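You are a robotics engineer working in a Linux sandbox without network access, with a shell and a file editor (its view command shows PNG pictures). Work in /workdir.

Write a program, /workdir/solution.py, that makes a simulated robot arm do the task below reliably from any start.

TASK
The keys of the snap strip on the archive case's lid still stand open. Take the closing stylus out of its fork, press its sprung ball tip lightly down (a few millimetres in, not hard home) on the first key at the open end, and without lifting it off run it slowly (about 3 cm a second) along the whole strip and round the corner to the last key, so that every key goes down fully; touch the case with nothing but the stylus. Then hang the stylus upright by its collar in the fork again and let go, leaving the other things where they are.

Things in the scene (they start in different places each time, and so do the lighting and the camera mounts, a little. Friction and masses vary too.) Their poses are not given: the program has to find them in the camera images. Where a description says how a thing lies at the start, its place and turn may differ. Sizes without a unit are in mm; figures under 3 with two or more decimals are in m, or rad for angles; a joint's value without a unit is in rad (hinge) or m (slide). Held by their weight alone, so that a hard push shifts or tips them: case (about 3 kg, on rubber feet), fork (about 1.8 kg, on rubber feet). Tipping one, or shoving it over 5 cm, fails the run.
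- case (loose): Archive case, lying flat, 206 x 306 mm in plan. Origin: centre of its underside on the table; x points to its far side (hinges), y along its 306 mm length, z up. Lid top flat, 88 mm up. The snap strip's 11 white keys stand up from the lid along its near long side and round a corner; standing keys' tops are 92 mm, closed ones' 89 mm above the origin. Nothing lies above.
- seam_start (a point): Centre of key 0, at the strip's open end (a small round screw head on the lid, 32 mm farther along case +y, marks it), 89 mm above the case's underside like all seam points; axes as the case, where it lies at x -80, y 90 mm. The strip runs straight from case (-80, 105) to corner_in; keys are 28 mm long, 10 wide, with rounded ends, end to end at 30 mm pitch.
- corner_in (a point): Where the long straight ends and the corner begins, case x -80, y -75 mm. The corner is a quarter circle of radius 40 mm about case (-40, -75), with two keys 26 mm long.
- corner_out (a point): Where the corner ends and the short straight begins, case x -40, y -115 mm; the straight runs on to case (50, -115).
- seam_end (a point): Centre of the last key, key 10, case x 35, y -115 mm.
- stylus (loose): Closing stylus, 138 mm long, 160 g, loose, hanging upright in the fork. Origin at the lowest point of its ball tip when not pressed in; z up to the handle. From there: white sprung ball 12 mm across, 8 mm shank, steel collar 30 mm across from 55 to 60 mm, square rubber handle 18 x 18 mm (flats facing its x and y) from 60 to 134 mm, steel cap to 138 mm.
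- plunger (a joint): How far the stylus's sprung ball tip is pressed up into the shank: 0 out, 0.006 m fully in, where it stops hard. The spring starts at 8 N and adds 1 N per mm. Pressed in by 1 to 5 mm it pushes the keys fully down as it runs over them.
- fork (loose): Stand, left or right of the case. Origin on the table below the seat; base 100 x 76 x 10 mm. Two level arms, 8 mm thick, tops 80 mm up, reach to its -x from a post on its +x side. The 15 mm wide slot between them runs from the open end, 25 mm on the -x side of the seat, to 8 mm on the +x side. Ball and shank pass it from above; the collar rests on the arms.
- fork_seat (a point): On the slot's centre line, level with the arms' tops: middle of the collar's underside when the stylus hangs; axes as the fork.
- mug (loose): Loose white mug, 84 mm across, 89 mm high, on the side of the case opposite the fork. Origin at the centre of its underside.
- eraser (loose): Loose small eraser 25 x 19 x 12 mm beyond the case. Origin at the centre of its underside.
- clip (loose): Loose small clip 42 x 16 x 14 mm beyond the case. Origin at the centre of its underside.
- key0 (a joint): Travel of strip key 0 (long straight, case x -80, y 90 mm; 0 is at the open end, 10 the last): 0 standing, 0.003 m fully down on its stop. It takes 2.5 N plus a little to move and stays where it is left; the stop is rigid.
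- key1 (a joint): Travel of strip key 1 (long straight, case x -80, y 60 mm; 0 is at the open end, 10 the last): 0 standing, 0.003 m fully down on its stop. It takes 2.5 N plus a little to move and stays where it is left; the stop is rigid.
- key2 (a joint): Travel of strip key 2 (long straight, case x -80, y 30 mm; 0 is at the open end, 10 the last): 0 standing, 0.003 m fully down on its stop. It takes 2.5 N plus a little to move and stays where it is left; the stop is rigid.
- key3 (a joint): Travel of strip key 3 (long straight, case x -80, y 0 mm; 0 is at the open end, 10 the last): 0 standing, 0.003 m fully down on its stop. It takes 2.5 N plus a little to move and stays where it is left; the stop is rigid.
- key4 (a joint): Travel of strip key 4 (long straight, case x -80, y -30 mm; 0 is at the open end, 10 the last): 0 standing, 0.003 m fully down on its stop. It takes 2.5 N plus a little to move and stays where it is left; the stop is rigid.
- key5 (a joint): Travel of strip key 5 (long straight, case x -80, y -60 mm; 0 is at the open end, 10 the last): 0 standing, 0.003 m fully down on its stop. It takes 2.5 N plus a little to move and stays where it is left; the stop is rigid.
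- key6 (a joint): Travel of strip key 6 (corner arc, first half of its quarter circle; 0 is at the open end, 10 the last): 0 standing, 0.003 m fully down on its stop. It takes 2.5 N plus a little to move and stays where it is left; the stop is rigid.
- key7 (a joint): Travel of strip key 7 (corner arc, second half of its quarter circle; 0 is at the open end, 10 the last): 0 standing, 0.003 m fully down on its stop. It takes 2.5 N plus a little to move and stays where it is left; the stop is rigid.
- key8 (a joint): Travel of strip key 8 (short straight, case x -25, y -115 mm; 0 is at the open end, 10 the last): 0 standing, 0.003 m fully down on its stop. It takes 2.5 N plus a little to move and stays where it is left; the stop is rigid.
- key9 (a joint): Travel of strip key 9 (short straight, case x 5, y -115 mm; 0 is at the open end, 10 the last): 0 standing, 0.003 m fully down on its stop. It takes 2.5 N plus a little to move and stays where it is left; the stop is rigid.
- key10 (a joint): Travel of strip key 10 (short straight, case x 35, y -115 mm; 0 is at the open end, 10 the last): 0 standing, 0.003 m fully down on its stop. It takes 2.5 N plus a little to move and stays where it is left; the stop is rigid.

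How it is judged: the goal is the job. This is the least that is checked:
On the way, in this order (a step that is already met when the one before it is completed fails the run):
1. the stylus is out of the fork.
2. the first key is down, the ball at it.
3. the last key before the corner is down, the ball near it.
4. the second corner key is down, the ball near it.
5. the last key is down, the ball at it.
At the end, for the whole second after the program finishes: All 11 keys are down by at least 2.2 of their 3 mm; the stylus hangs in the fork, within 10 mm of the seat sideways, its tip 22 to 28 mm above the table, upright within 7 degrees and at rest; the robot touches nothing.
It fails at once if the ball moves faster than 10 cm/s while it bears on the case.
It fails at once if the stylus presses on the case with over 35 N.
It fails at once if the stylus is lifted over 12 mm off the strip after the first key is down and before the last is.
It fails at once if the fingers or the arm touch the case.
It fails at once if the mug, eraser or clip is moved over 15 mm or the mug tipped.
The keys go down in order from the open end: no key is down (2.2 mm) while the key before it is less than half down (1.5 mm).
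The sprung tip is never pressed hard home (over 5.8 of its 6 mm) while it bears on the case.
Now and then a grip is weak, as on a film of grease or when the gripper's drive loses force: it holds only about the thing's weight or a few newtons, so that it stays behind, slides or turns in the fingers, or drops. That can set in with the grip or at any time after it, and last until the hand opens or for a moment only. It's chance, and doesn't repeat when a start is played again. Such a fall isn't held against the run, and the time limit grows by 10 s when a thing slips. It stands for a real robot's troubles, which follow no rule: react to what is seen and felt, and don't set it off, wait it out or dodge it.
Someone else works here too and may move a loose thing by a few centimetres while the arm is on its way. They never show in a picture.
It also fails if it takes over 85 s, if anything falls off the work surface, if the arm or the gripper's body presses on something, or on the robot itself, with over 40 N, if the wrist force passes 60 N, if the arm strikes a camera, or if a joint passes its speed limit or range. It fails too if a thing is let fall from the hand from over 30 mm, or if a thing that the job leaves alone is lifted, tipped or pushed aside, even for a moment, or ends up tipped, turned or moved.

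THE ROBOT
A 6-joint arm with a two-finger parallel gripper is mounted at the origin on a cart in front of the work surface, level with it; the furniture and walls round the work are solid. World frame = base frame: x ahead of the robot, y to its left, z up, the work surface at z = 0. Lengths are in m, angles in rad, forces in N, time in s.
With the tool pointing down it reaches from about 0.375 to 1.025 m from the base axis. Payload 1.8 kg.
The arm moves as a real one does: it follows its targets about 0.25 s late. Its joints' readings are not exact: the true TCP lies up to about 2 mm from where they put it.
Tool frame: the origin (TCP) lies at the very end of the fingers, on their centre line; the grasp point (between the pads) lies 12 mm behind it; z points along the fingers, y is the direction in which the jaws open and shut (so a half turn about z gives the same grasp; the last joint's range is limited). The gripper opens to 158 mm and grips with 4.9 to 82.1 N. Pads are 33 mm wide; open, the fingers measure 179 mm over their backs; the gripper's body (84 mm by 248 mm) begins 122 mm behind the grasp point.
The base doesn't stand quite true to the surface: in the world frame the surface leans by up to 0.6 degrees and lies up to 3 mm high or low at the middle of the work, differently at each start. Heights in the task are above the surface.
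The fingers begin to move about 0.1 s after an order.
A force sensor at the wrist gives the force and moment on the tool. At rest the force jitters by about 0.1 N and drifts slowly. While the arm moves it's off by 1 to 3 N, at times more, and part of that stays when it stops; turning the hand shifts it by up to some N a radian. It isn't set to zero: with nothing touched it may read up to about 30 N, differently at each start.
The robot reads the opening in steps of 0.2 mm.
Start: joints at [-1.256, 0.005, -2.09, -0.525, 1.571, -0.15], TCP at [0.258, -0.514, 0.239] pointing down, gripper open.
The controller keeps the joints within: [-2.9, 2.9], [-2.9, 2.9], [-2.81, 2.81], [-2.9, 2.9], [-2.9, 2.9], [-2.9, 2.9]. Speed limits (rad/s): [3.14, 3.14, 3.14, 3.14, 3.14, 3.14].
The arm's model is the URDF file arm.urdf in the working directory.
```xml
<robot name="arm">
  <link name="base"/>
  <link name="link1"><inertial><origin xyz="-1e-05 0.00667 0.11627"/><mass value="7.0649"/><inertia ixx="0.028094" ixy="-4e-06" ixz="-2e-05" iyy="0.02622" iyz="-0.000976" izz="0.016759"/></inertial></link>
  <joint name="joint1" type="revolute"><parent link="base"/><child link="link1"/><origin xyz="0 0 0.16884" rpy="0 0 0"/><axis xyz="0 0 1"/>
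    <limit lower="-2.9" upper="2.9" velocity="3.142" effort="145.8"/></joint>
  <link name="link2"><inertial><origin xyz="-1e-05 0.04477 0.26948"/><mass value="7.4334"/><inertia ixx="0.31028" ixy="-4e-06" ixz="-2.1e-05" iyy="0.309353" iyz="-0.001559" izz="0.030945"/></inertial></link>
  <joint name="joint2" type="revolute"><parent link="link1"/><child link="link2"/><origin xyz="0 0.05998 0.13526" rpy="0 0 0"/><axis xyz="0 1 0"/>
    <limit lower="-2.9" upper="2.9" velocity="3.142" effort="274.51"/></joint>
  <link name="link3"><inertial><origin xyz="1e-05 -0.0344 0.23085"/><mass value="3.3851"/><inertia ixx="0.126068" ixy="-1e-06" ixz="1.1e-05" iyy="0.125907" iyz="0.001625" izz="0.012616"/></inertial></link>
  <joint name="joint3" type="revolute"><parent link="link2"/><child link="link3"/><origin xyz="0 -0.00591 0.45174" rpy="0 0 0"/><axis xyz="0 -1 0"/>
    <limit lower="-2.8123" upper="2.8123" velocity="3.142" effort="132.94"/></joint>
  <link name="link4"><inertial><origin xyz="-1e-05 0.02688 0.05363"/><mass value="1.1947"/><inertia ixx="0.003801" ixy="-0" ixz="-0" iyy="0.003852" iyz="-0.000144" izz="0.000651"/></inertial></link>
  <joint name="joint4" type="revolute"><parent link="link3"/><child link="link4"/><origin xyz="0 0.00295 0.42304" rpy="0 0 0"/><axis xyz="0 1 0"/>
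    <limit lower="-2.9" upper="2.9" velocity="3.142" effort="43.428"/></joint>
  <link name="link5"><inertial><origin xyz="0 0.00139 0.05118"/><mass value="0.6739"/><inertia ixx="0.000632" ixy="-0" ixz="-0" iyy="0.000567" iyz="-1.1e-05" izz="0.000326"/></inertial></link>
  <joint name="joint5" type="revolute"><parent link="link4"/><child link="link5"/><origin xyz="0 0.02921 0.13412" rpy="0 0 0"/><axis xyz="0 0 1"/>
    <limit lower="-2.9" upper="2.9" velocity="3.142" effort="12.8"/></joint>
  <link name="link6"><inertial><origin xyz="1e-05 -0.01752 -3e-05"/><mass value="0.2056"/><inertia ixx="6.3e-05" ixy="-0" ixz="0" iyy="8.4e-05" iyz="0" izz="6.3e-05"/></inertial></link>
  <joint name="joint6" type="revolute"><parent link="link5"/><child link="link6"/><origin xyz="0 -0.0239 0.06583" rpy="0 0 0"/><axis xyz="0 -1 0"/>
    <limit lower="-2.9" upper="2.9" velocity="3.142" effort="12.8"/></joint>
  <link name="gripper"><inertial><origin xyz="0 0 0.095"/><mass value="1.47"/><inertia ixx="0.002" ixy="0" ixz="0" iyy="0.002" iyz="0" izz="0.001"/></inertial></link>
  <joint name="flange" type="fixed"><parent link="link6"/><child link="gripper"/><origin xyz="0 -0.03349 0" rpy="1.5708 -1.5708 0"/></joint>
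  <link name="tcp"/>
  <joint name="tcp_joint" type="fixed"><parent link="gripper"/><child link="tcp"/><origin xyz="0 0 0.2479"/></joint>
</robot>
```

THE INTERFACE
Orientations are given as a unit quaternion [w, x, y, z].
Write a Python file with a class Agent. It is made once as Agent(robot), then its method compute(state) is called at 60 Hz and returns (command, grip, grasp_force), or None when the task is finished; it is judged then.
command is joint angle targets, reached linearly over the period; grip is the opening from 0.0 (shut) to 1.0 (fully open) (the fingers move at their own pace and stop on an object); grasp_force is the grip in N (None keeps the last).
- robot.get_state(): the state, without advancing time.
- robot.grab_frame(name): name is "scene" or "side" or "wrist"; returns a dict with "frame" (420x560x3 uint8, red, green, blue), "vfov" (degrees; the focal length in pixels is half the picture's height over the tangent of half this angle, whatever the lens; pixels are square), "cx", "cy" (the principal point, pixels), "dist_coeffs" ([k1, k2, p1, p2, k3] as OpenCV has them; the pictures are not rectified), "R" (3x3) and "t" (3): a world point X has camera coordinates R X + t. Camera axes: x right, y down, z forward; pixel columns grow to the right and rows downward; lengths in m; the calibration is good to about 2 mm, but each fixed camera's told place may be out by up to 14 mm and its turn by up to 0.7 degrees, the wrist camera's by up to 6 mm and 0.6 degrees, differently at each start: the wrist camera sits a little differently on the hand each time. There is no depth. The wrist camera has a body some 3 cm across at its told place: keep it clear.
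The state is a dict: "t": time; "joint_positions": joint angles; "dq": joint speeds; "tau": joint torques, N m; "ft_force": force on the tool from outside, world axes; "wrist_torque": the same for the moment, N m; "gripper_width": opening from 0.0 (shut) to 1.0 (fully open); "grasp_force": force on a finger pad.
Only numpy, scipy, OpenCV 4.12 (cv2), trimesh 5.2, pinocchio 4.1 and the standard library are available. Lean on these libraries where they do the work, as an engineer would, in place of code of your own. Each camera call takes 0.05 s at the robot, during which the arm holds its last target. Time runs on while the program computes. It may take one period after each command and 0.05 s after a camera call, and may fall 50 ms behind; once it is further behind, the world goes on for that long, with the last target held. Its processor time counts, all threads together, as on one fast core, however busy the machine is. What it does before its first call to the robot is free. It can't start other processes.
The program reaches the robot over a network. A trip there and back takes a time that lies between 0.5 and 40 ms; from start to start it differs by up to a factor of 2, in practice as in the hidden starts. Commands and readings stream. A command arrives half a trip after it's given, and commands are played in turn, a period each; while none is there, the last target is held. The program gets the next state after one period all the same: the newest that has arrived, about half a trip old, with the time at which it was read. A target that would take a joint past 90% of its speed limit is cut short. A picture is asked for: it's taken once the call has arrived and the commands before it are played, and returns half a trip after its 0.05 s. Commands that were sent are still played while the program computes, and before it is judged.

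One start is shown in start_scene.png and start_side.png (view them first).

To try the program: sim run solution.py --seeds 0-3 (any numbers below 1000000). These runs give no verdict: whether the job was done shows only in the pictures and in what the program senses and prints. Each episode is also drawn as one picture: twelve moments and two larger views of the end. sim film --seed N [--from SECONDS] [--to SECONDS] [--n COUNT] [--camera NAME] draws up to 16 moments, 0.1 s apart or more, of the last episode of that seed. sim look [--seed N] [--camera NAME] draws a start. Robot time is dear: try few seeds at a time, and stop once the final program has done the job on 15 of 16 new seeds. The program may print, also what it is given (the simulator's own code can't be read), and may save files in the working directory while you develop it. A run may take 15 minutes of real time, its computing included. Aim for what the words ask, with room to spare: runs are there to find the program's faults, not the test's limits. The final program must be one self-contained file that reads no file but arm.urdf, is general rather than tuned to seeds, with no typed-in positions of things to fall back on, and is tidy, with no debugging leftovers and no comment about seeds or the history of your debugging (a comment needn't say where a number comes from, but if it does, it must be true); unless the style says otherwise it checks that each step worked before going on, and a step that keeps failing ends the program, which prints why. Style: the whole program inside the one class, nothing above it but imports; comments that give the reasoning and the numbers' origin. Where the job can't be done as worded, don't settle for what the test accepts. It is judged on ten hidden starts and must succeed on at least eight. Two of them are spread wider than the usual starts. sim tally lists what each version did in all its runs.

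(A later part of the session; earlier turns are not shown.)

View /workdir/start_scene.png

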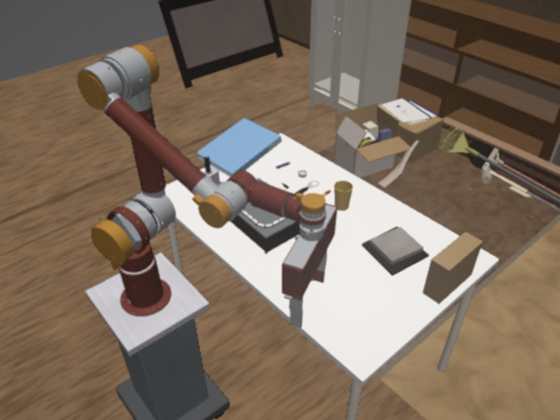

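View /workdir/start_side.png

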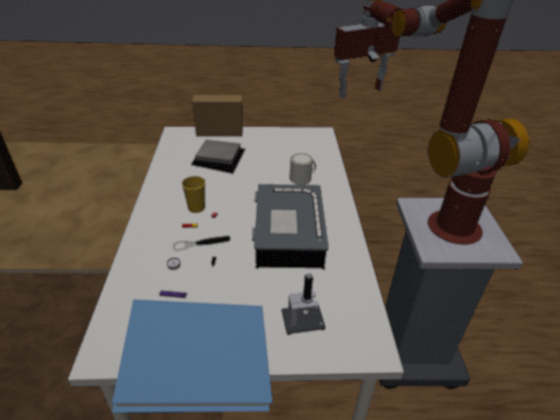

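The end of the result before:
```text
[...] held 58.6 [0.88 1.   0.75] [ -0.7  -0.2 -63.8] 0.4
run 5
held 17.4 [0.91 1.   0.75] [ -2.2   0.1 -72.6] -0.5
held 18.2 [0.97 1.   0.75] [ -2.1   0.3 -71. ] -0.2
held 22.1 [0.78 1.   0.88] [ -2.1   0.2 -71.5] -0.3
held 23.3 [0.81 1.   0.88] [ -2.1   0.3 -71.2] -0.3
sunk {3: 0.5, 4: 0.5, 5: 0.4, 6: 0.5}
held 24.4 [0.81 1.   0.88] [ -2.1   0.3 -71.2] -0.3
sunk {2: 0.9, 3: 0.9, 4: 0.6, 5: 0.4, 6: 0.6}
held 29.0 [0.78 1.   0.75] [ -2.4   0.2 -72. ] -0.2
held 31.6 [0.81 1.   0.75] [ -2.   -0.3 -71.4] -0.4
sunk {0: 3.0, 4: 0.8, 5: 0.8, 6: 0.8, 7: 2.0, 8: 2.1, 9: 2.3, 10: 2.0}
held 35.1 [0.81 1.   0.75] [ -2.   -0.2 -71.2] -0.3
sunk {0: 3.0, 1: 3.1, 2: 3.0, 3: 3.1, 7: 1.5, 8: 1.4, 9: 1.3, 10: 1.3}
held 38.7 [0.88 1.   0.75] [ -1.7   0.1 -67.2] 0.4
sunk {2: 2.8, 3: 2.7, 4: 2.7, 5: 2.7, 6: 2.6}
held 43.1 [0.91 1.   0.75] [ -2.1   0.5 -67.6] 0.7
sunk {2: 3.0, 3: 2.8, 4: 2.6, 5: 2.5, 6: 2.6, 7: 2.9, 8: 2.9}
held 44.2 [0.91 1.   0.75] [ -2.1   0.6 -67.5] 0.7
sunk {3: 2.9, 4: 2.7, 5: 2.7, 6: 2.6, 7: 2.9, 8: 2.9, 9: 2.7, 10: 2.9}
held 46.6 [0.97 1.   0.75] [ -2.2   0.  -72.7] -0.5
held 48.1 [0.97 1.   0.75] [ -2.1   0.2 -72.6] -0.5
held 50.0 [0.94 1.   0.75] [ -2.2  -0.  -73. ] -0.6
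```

```bash
cd /workdir; python3 - <<'E'
s=open('solution.py').read()
def rep(a,b,new):
    global s
    i=s.index(a);j=s.index(b,i) if b else len(s);s=s[:i]+new+s[j:]
def sub(a,b):
    global s
    assert s.count(a)==1,a
    s=s.replace(a,b)
rep("    def key_span","    # ------------------------------------------------------ the fork",'''    def key_length(self, view, key):
        along = np.arange(-160, 161) * 0.0001
        lines = np.array([np.c_[x + 0 * along, along, 0 * along - 0.003] for x in (-0.002, -0.001, 0, 0.001, 0.002)])
        pixels = self.project(view, self.apply(self.case @ self.strip(self.KEY_AT[key]), lines.reshape(-1, 3)))
        profile = cv2.remap(view.gray, pixels.astype(np.float32).reshape(5, -1, 2), None, cv2.INTER_LINEAR).mean(axis=0)
        white, black = profile[160], np.percentile(profile, 1)
        return 0.0001 * np.clip((profile[15:-15] - black) / (white - black), 0, 1).sum()

    def check_keys(self, view, s=1):
        seen = self.update_case(view)
        out = {}
        for key in seen.index[self.KEY_AT[seen.index] <= s] if seen else []:
            lost = (0.026 if key in (6, 7) else 0.028) - self.key_length(view, key)
            out[int(key)] = float(round(lost * 1e3, 1))
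            self.closed[key] = lost > 0.0016
        print('sunk', out)

''')
sub("""                self.check_keys(view)
""","""                self.check_keys(view, s)
""")
open('solution.py','w').write(s)
E
python3 t6.py 0 2 3 4 5 | grep -v -e ^case -e '{}' -e held
```

```text
run 0
sunk {2: 1.2999999523162842, 3: 1.5, 4: 1.5, 5: 1.600000023841858, 6: 0.8999999761581421}
sunk {0: 2.5999999046325684, 4: 1.2000000476837158, 5: 1.2000000476837158, 6: 0.8999999761581421, 7: 0.8999999761581421, 8: 1.0, 9: 1.100000023841858, 10: 1.0}
sunk {0: 2.5999999046325684, 1: 2.4000000953674316, 6: 1.0, 7: 1.0, 8: 1.0, 9: 1.2000000476837158, 10: 1.100000023841858}
sunk {0: 2.5, 1: 2.4000000953674316, 2: 2.5, 3: 2.5, 4: 2.5999999046325684, 8: 1.2000000476837158, 9: 1.2000000476837158, 10: 1.2000000476837158}
sunk {3: 2.700000047683716, 4: 2.799999952316284, 5: 2.700000047683716, 6: 2.5, 10: 1.399999976158142}
sunk {3: 2.5999999046325684, 4: 2.5999999046325684, 5: 2.5, 6: 2.4000000953674316, 7: 2.4000000953674316, 8: 2.4000000953674316}
sunk {3: 2.5, 4: 2.5999999046325684, 5: 2.299999952316284, 6: 2.4000000953674316, 7: 2.5, 8: 2.4000000953674316}
sunk {3: 2.5999999046325684, 4: 2.5, 5: 2.4000000953674316, 6: 2.4000000953674316, 7: 2.4000000953674316, 8: 2.4000000953674316}
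run 2
sunk {3: 1.100000023841858, 4: 1.2000000476837158, 5: 1.2000000476837158, 6: 0.30000001192092896}
sunk {0: 2.4000000953674316, 4: 0.6000000238418579, 5: 0.6000000238418579, 6: 0.30000001192092896, 7: 0.4000000059604645, 8: 0.6000000238418579, 9: 0.6000000238418579, 10: 0.4000000059604645}
sunk {0: 2.200000047683716, 1: 2.4000000953674316, 2: 2.200000047683716, 3: 2.200000047683716, 7: 0.30000001192092896, 8: 0.5, 9: 0.6000000238418579, 10: 0.4000000059604645}
sunk {3: 2.299999952316284, 4: 2.299999952316284, 5: 2.200000047683716, 6: 2.200000047683716}
sunk {3: 2.299999952316284, 4: 2.4000000953674316, 5: 2.0999999046325684, 6: 2.200000047683716, 7: 2.200000047683716, 8: 2.0999999046325684}
sunk {3: 2.299999952316284, 4: 2.299999952316284, 5: 2.299999952316284, 6: 2.0999999046325684, 7: 2.200000047683716, 8: 2.299999952316284, 9: 2.299999952316284, 10: 2.0}
sunk {4: 2.4000000953674316, 5: 2.299999952316284, 6: 2.0999999046325684, 7: 2.200000047683716, 8: 2.200000047683716, 9: 2.299999952316284, 10: 2.0999999046325684}
sunk {5: 2.4000000953674316, 6: 2.4000000953674316, 7: 2.200000047683716, 8: 2.200000047683716, 9: 2.200000047683716, 10: 2.200000047683716}
run 3
sunk {1: 1.7999999523162842, 2: 1.7999999523162842, 3: 1.600000023841858, 4: 1.5, 5: 0.8999999761581421, 6: 0.6000000238418579, 7: 1.0, 8: 0.8999999761581421, 9: 0.8999999761581421}
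sunk {2: 1.7000000476837158, 3: 1.5, 4: 1.2999999523162842, 5: 1.2999999523162842, 6: 0.6000000238418579}
sunk {0: 3.0, 4: 1.5, 5: 1.100000023841858, 6: 0.800000011920929, 7: 0.800000011920929, 8: 1.100000023841858, 9: 0.800000011920929, 10: 0.800000011920929}
sunk {0: 2.5, 1: 2.799999952316284, 2: 2.9000000953674316, 3: 3.0, 7: 1.2999999523162842, 8: 1.5, 9: 1.5, 10: 1.2000000476837158}
sunk {2: 3.0999999046325684, 3: 3.200000047683716, 4: 3.200000047683716, 5: 3.0999999046325684, 6: 2.9000000953674316, 10: 1.0}
sunk {2: 2.9000000953674316, 3: 3.0, 4: 3.0, 5: 2.799999952316284, 6: 2.700000047683716, 7: 2.799999952316284, 8: 2.9000000953674316}
sunk {3: 3.0, 4: 3.0, 5: 3.0, 6: 2.9000000953674316, 7: 2.799999952316284, 8: 3.0, 9: 3.0999999046325684, 10: 2.9000000953674316}
run 4
sunk {3: 1.100000023841858, 4: 1.0, 5: 1.100000023841858, 6: 0.4000000059604645}
sunk {0: 2.200000047683716, 5: 0.5, 6: 0.20000000298023224, 7: 0.10000000149011612, 8: 0.5, 9: 0.4000000059604645, 10: 0.20000000298023224}
sunk {0: 2.0999999046325684, 1: 2.200000047683716, 2: 2.0999999046325684, 3: 2.0999999046325684, 7: 0.10000000149011612, 8: 0.30000001192092896, 9: 0.30000001192092896, 10: 0.20000000298023224}
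sunk {3: 2.0999999046325684, 4: 2.0, 5: 2.0, 6: 2.0999999046325684}
sunk {3: 2.299999952316284, 4: 2.299999952316284, 5: 2.0, 6: 2.0999999046325684, 7: 2.0999999046325684, 8: 2.200000047683716}
sunk {3: 2.0999999046325684, 4: 2.4000000953674316, 5: 2.299999952316284, 6: 2.0999999046325684, 7: 2.0999999046325684, 8: 2.0999999046325684, 9: 2.299999952316284, 10: 2.0999999046325684}
sunk {3: 2.0999999046325684, 4: 2.0999999046325684, 5: 2.200000047683716, 6: 2.0999999046325684, 7: 2.0999999046325684}
sunk {3: 2.0, 4: 2.200000047683716, 5: 2.200000047683716, 6: 2.0999999046325684, 7: 2.200000047683716}
sunk {3: 2.200000047683716, 4: 2.299999952316284, 5: 2.0, 6: 2.200000047683716, 7: 2.0999999046325684, 8: 2.0999999046325684}
sunk {3: 2.200000047683716, 4: 2.299999952316284, 5: 2.0999999046325684, 6: 2.0999999046325684, 7: 2.200000047683716, 8: 2.200000047683716, 9: 2.200000047683716, 10: 2.200000047683716}
run 5
sunk {3: 1.2000000476837158, 4: 1.2000000476837158, 5: 1.100000023841858, 6: 0.30000001192092896}
sunk {2: 1.100000023841858, 3: 1.2999999523162842, 4: 1.100000023841858, 5: 0.8999999761581421, 6: 0.30000001192092896}
sunk {0: 2.700000047683716, 4: 0.8999999761581421, 5: 0.5, 6: 0.4000000059604645, 7: 0.800000011920929, 8: 1.0, 9: 0.8999999761581421, 10: 0.800000011920929}
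sunk {0: 3.0, 1: 2.9000000953674316, 2: 2.9000000953674316, 3: 2.700000047683716, 7: 0.8999999761581421, 8: 1.0, 9: 1.0, 10: 0.8999999761581421}
sunk {2: 2.799999952316284, 3: 2.700000047683716, 4: 2.5999999046325684, 5: 2.5999999046325684, 6: 2.4000000953674316}
sunk {2: 1.899999976158142, 3: 2.700000047683716, 4: 2.5, 5: 2.5999999046325684, 6: 2.5, 7: 2.5, 8: 2.5999999046325684}
sunk {3: 2.5999999046325684, 4: 2.5999999046325684, 5: 2.5999999046325684, 6: 2.5, 7: 2.5999999046325684, 8: 2.5, 9: 2.700000047683716, 10: 2.5999999046325684}
```

```bash
cd /workdir; cat > t7.py <<'E'
from lib import *
import io,contextlib,sys
from scipy.ndimage import gaussian_filter1d as gf
R={}
for n in map(int,sys.argv[1:]):
  first=True
  for v in load(n)['views']:
    a,w=at(v)
    if a.held is None: continue
    with contextlib.redirect_stdout(io.StringIO()): seen=a.update_case(w)
    if not seen: continue
    for key in seen.index:
        al=np.arange(-160,161)*1e-4;lines=np.array([np.c_[x+0*al,al,0*al-.003] for x in (-.002,-.001,0,.001,.002)])
        px=a.project(w,a.apply(a.case@a.strip(a.KEY_AT[key]),lines.reshape(-1,3)));p=cv2.remap(w.gray,px.astype(np.float32).reshape(5,-1,2),None,1).mean(0)
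        full=26 if key in(6,7) else 28;o=[]
        for f in (.3,.4,.5):
            d=np.r_[True,p<p.min()+f*(p[160]-p.min()),True];o.append(full-.1*(d[161:].argmax()+d[161::-1].argmax()-1))
        g=np.gradient(gf(p,3));o.append(full-.1*(g[250:].argmin()+250-g[:70].argmax()))
        R.setdefault(n,[]).append(o)
  A=np.array(R[n]);c=A[:,1]>(A[:,1].min()+A[:,1].max())/2
  print(n,'up max',A[~c].max(0),'down min',A[c].min(0),'med',np.median(A[~c],0),np.median(A[c],0))
E
python3 t7.py 0 2 3 4 5
```

```text
0 up max [0.  0.4 1.  0.5] down min [1.6 1.9 2.2 2. ] med [-0.1  0.3  0.7  0.3] [1.8  2.15 2.5  2.4 ]
2 up max [-0.2  0.2  0.5  0.5] down min [1.4 1.8 2.  1.8] med [-0.3  0.   0.3  0.2] [1.7  1.9  2.2  2.25]
3 up max [0.2 0.6 1.  0.5] down min [1.7 2.1 2.5 2.1] med [-0.3  0.2  0.7  0.2] [2.  2.4 2.8 2.5]
4 up max [-0.2  0.2  0.5  0.3] down min [1.4 1.7 1.9 1.8] med [-0.4  -0.1   0.15  0.1 ] [1.6 1.9 2.2 2.1]
5 up max [0.1 0.3 0.7 0.4] down min [1.  1.7 2.2 2.1] med [-0.3  0.1  0.5  0.1] [1.9 2.2 2.5 2.4]
```

```bash
cd /workdir; python3 - <<'E'
s=open('solution.py').read()
def rep(a,b,new):
    global s
    i=s.index(a);j=s.index(b,i) if b else len(s);s=s[:i]+new+s[j:]
def sub(a,b):
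    global s
    assert s.count(a)==1,a
    s=s.replace(a,b)
rep("        white, black = profile","    def check_keys",'''        slope = gaussian_filter1d(profile, 3, order=1)
        return along[250 + slope[250:].argmin()] - along[slope[:70].argmax()]

''')
sub("lost > 0.0016","lost > 0.0013")
sub("from scipy.spatial.transform import Rotation\n","")
sub("from scipy.optimize","from scipy.ndimage import gaussian_filter1d\nfrom scipy.optimize")
open('solution.py','w').write(s)
E
cat solution.py tail.py > dev.py; sim run dev.py --seeds 6-9 | cut -c1-260; python3 pl3.py 6 7 8 9
```

View /workdir/p.png

```text
seed 6: ran (11.49 s)
  peaks (forces smoothed over 0.04 s; joint_speed as a share of its limit): {'wrist_N': 2.7, 'joint_speed': 0.61}
  printed:
    d/r006.pkl
    Traceback (most recent call last):
      File "/workdir/dev.py", line 797, in compute
        try: r=super().compute(st)
               ~~~~~~~~~~~~~~~^^^^
      File "/workdir/dev.py", line 61, in compute
        next(self.steps)
        ~~~~^^^^^^^^^^^^
      File "/workdir/dev.py", line 770, in job
        yield from self.survey()
      File "/workdir/dev.py", line 506, in survey
        rms = self.calibrate(sightings)
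              ^^^^^^^^^^^^^^
    AttributeError: 'Agent' object has no attribute 'calibrate'
seed 7: ran (12.15 s)
  peaks (forces smoothed over 0.04 s; joint_speed as a share of its limit): {'wrist_N': 2.69, 'joint_speed': 0.64}
  printed:
    d/r008.pkl
    Traceback (most recent call last):
      File "/workdir/dev.py", line 797, in compute
        try: r=super().compute(st)
               ~~~~~~~~~~~~~~~^^^^
      File "/workdir/dev.py", line 61, in compute
        next(self.steps)
        ~~~~^^^^^^^^^^^^
      File "/workdir/dev.py", line 770, in job
        yield from self.survey()
      File "/workdir/dev.py", line 506, in survey
        rms = self.calibrate(sightings)
              ^^^^^^^^^^^^^^
    AttributeError: 'Agent' object has no attribute 'calibrate'
seed 8: ran (11.93 s)
  peaks (forces smoothed over 0.04 s; joint_speed as a share of its limit): {'wrist_N': 3.2, 'joint_speed': 0.63}
  printed:
    d/r009.pkl
    Traceback (most recent call last):
      File "/workdir/dev.py", line 797, in compute
        try: r=super().compute(st)
               ~~~~~~~~~~~~~~~^^^^
      File "/workdir/dev.py", line 61, in compute
        next(self.steps)
        ~~~~^^^^^^^^^^^^
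      File "/workdir/dev.py", line 770, in job
        yield from self.survey()
      File "/workdir/dev.py", line 506, in survey
        rms = self.calibrate(sightings)
              ^^^^^^^^^^^^^^
    AttributeError: 'Agent' object has no attribute 'calibrate'
seed 9: ran (11.81 s)
  peaks (forces smoothed over 0.04 s; joint_speed as a share of its limit): {'wrist_N': 2.45, 'joint_speed': 0.62}
  printed:
    d/r007.pkl
    Traceback (most recent call last):
      File "/workdir/dev.py", line 797, in compute
        try: r=super().compute(st)
               ~~~~~~~~~~~~~~~^^^^
      File "/workdir/dev.py", line 61, in compute
        next(self.steps)
        ~~~~^^^^^^^^^^^^
      File "/workdir/dev.py", line 770, in job
        yield from self.survey()
      File "/workdir/dev.py", line 506, in survey
        rms = self.calibrate(sightings)
              ^^^^^^^^^^^^^^
    AttributeError: 'Agent' object has no attribute 'calibrate'
seed 6 drawn, picture: /workdir/pics/film_12_6.png
seed 7 drawn, picture: /workdir/pics/film_12_7.png
seed 8 drawn, picture: /workdir/pics/film_12_8.png
seed 9 drawn, picture: /workdir/pics/film_12_9.png
4 run
Traceback (most recent call last):
  File "/workdir/pl3.py", line 21, in <module>
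    plot(T,rows[:8],H=210,W=1800)
    ~~~~^^^^^^^^^^^^^^^^^^^^^^^^^
  File "/workdir/lib.py", line 28, in plot
    cv2.imwrite(name,np.vstack(out))
                     ~~~~~~~~~^^^^^
ValueError: need at least one array to concatenate
```

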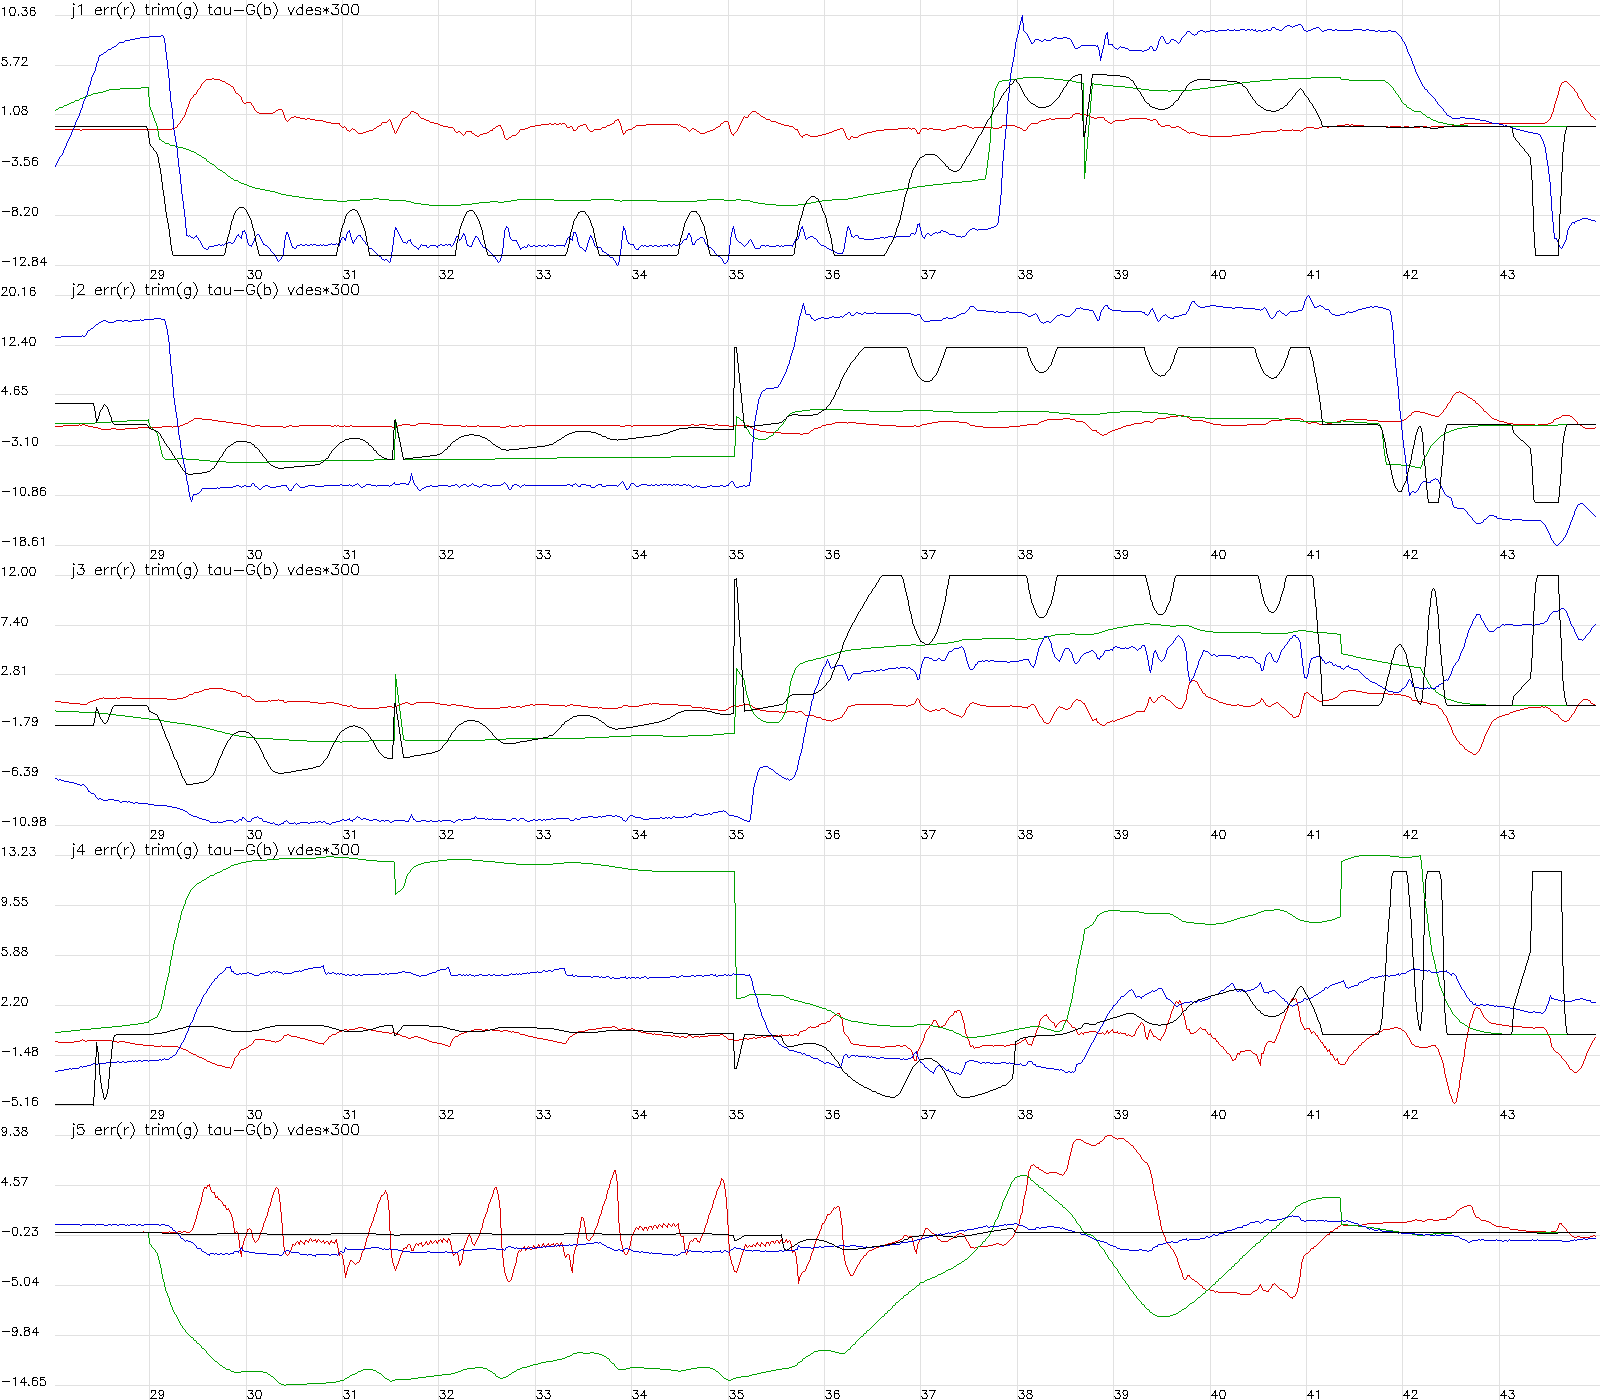

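```bash
cd /workdir; python3 - <<'E'
s=open('solution.py').read()
s=s.replace("    def key_length(",'''    def calibrate(self, sightings):
        start = sightings[-1].case
        spread = np.array([4e-3] * 3 + [7e-3] * 3 + [4e-3] + [1, 1, 3e-3, 7e-3, 7e-3, 1])

        def errors(p):
            p = p * spread
            self.mount, self.zoom, self.case = self.pose(*p[:6]), 1 + p[6], start @ self.pose(*p[7:])
            return np.concatenate([self.key_errors(seen, self.case) for seen in sightings])

        fit = least_squares(lambda p: np.r_[errors(p) / 0.4, p], np.zeros(13), method="lm")
        self.cal = fit.x * spread
        return np.sqrt(np.mean(errors(fit.x) ** 2))

    def key_length(''')
open('solution.py','w').write(s)
E
cat > chk.py <<'E'
import re,sys
s=open('solution.py').read();compile(s,'s','exec');import solution
used=set(re.findall(r'self\.(\w+)',s));ok=set(dir(solution.Agent))|{n for l in s.splitlines() if re.search(r'[^=!<>]= ',l) for n in re.findall(r'self\.(\w+)',re.split(r' = (?=[^=]*$)',l)[0])}
print('undefined',used-ok,'unused',[n for n in dir(solution.Agent) if n[0]!='_' and len(re.findall(r'\b'+n+r'\b',s))<2]);sys.exit(bool(used-ok))
E
python3 chk.py && cat solution.py tail.py > dev.py && sim run dev.py --seeds 6-7 | cut -c1-260; python3 pl3.py 10 11
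```

View /workdir/p.png

```text
undefined set() unused ['SHORT', 'compute']
seed 6: ran (59.96 s, 1.97 s of it while the program computed)
  peaks (forces smoothed over 0.04 s; joint_speed as a share of its limit): {'wrist_N': 23.18, 'joint_speed': 0.66}
  printed:
    d/r011.pkl
    cal 0.2130015709875582 [-0.0005  0.0015  0.0038  0.0067 -0.0016  0.0079  0.0004  0.0001  0.0008
      0.0034  0.0055  0.0071 -0.0161] [ 0.51700834 -0.03216199  0.00342204] 0.03209179965515232
    fork 0.47 [array([0., 0.]), array([0., 0.])] [ 0.3469 -0.4933  0.0034] -0.418
    fork 0.43 [array([0.45, 0.28]), array([0.41, 0.44])] [ 0.42   -0.139  -0.0703] 1.601
    fork 0.4 [array([0.78, 0.  ]), array([0.78, 0.  ])] [ 0.3581 -0.0066  0.0034] 0.034
    fork 0.74 [array([1., 1.]), array([0.98, 0.6 ])] [0.4263 0.3749 0.0023] -0.037
    fork 0.73 [array([1.  , 0.97])] [0.4258 0.3736 0.002 ] -0.042
    stylus [1. 1.] [[0.0129, -0.0051, 0.9999], [-0.0011, -0.0002, 0.0]] -0.089
    fork 0.77 [array([1.  , 0.98])] [0.4257 0.3734 0.0025] -0.043
    stylus [1.   0.93] [[0.0116, -0.006, 0.9999], [-0.001, -0.0002, 0.0]] -0.086
    stylus [1.   0.85] [[0.0073, -0.0063, 1.0], [-0.0008, -0.0002, 0.0]] -0.088
    collar True 0.0026168062733950004
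    held 20.0 [0.91 0.91 0.75] [ -0.2  -0.3 -62.5] 1.1
    held 20.7 [0.91 0.91 0.75] [ -0.1  -0.2 -61.8] 1.2
    held 24.3 [1.   1.   0.75] [  0.1  -0.  -60.6] 1.3
    case [0 1 2 3 4 5] [-0.0008  0.0003 -0.0003] 0.29
    knee -0.0046 -0.0065 27.825
    held 28.4 [0.94 1.   0.75] [ -0.5  -0.2 -61.4] 1.5
    push 9.32680947016473 59.99393180314556
    case [ 0  4  5  6  7  8  9 10] [ 0.0004 -0.0008 -0.0035] 0.39
    sunk {0: 2.5}
    held 30.7 [0.91 1.   0.75] [ -0.3  -1.1 -61.9] 1.3
     30.7 s  the stylus has moved in the fingers
    level change -0.0006088385689209082
     31.4 s  the ball lost its pressure
    held 31.4 [0.91 0.91 0.75] [ -0.1  -0.3 -61.8] 1.2
     31.4 s  the stylus has moved in the fingers
    knee -0.007 -0.0068 31.35
    held 32.0 [0.94 1.   0.75] [ -0.5  -0.3 -61.4] 1.6
    push 12.760236806502734 60.00511674959853
     32.0 s  gripping afresh
    held 32.7 [0.89 1.   0.75] [  0.9   0.2 -59.1] 0.4
     32.7 s  the stylus has moved in the fingers
    knee -0.0057 -0.0065 32.6583
    held 33.3 [0.89 1.   0.75] [  0.8   0.2 -58.8] 0.4
    push 11.053894569452824 65.36487151868641
    case [ 0  1  2  3  7  8  9 10] [ 0.0003 -0.0005  0.0037] 0.44
    sunk {0: 2.3, 1: 2.5, 2: 2.6, 3: 2.3}
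    held 36.7 [0.89 1.   0.75] [  0.7  -0.2 -59.3] 0.6
    case [ 3  4  5  6 10] [ 0.0005  0.0001 -0.0016] 0.27
    sunk {3: 2.3, 4: 2.2, 5: 2.5, 6: 2.1}
    held 40.0 [0.94 0.93 0.75] [  0.6  -0.8 -61.2] 0.1
     40.0 s  the stylus has moved in the fingers
    level change 0.002559179796321519
     40.7 s  the ball lost its pressure
    held 40.7 [0.97 1.   0.75] [  0.7  -0.5 -61.8] -0.1
    knee -0.008 -0.0075 40.7
    held 41.4 [0.97 1.   0.75] [  0.9  -0.5 -62.1] -0.3
    push 13.313130054149143 63.71920663397759
     41.4 s  gripping afresh
    held 42.1 [0.91 1.   0.75] [  0.7  -0.5 -60.7] 0.0
    knee -0.0082 -0.0102 42.0917
    held 42.7 [1.   1.   0.75] [  1.1  -0.8 -62.7] -0.6
    push 11.73974175589794 60.23991392739845
    level change 0.004257417044238092
    held 47.0 [0.85 1.   0.75] [  1.3  -1.  -62.5] -0.7
    case [ 3  4  5  6  7  8  9 10] [-0.0005  0.0007  0.0055] 0.33
    sunk {3: 2.6, 4: 2.3, 5: 2.1, 6: 2.3, 7: 2.4, 8: 2.4, 9: 2.4, 10: 2.4}
    fork 0.84 [array([1.  , 0.96])] [0.4259 0.3735 0.0017] -0.041
    held 51.1 [1.   1.   0.75] [  1.1  -0.4 -59.4] 0.2
    fork 0.81 [array([1., 1.])] [0.4259 0.3731 0.0019] -0.039
    held 52.5 [1.   1.   0.75] [  1.2  -0.5 -59.4] 0.2
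    held 54.4 [0.89 0.92 0.75] [  1.1  -0.5 -59.8] 0.1
    seat True 0.027516898579898877
    fork 0.74 [array([1.  , 0.99])] [0.4258 0.3737 0.0029] -0.04
    stylus [1. 1.] [[0.0134, -0.0036, 0.9999], [0.0002, 0.0024, 0.0]] -0.027
     58.2 s  done
seed 7: ran (52.46 s, 1.58 s of it while the program computed)
  peaks (forces smoothed over 0.04 s; joint_speed as a share of its limit): {'wrist_N': 12.78, 'joint_speed': 0.64}
  printed:
    d/r010.pkl
    cal 0.2450969511388906 [ 0.0027  0.002   0.002   0.0079 -0.0038  0.0048 -0.0014  0.0015  0.001
      0.0015  0.0128  0.0059 -0.0071] [0.50559624 0.11666583 0.00153603] -0.10764281269297447
    fork 0.74 [array([1.  , 0.94]), array([1.  , 0.57])] [ 0.5563 -0.3021 -0.0021] 0.257
    fork 0.77 [array([1.  , 0.76])] [ 0.5553 -0.3028 -0.0017] 0.258
    stylus [1. 1.] [[-0.0011, -0.005, 1.0], [-0.0013, -0.0001, 0.0]] 0.098
    fork 0.75 [array([0.99, 0.74])] [ 0.555  -0.3031 -0.0015] 0.257
    stylus [0.97 0.9 ] [[-0.0028, -0.005, 1.0], [-0.0011, -0.0002, 0.0]] 0.107
    stylus [0.97 0.82] [[-0.0034, -0.0037, 1.0], [-0.0013, -0.0004, 0.0]] 0.103
    collar True 0.0013874956633348617
    held 18.8 [0.79 1.   0.75] [  0.2   0.1 -62.5] -0.1
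    held 19.5 [0.85 1.   0.88] [ -0.2  -0.2 -64.8] -0.4
    held 23.6 [1.   1.   0.75] [ -0.1   0.1 -62.8] 0.0
    case [0 1 2 3 4 5 6] [ 0.0001  0.0004 -0.001 ] 0.31
    knee -0.0042 -0.0062 26.9167
    held 27.5 [0.82 1.   0.75] [ -0.4  -0.1 -65.1] -0.3
    push 9.308915085307063 59.98770296573639
    case [ 0  5  6  7  8  9 10] [ 0.0004 -0.0009 -0.0028] 0.41
    sunk {0: 2.1}
    held 29.8 [0.88 1.   0.75] [  0.5  -0.2 -62.5] -0.3
    case [ 0  1  2  3  7  8  9 10] [-0.0002 -0.0002  0.004 ] 0.46
    sunk {0: 2.2, 1: 2.3, 2: 2.6, 3: 2.2}
    held 33.0 [1.   1.   0.75] [ -0.3  -0.4 -64.3] -0.1
    case [ 3  4  5  6 10] [-0.     -0.0001 -0.0028] 0.3
    sunk {3: 2.3, 4: 2.1, 5: 2.0, 6: 2.1}
    held 36.4 [0.85 1.   0.88] [ -0.2  -0.6 -64.4] -0.3
    level change 0.001296159683588002
    held 40.5 [0.85 1.   0.75] [ -0.    0.  -63.7] -0.2
    case [ 3  4  5  6  7  8  9 10] [-0.0006  0.0002  0.0063] 0.24
    sunk {3: 2.2, 4: 2.2, 5: 2.2, 6: 2.1, 7: 2.5, 8: 2.3, 9: 2.1, 10: 2.3}
    fork 0.84 [array([1.  , 0.77])] [ 0.5555 -0.3027 -0.0031] 0.257
    held 43.5 [0.85 1.   0.88] [ -0.3  -0.2 -65. ] -0.4
    fork 0.8 [array([1.  , 0.73])] [ 0.5552 -0.3029 -0.0028] 0.258
    held 44.9 [0.85 1.   0.75] [ -0.1  -0.1 -64.9] -0.4
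    held 46.7 [0.85 1.   0.75] [ -0.1  -0.2 -64.8] -0.4
    seat True 0.027004492912351966
    fork 0.73 [array([1.  , 0.77])] [ 0.5552 -0.3029 -0.002 ] 0.258
    stylus [0.98 1.  ] [[-0.0024, -0.0033, 1.0], [0.0009, -0.0007, 0.0]] -0.008
     50.8 s  done
seed 6 drawn, picture: /workdir/pics/film_14_6.png
seed 7 drawn, picture: /workdir/pics/film_14_7.png
2 run
10 t0 25.4 lat -2.1 3.6 Fz 8.5 11.0 v 27.8 drag 3.9 peaks [99, 139, 83, 66, 96, 71, 101, 79, 81, 84, 65, 68, 60, 68]
11 t0 26.3 lat -3.8 2.7 Fz 9.0 15.1 v 20.7 drag 3.8 peaks [62, 88, 63, 108, 73, 97, 61, 88, 93, 79, 62, 66, 81]
```

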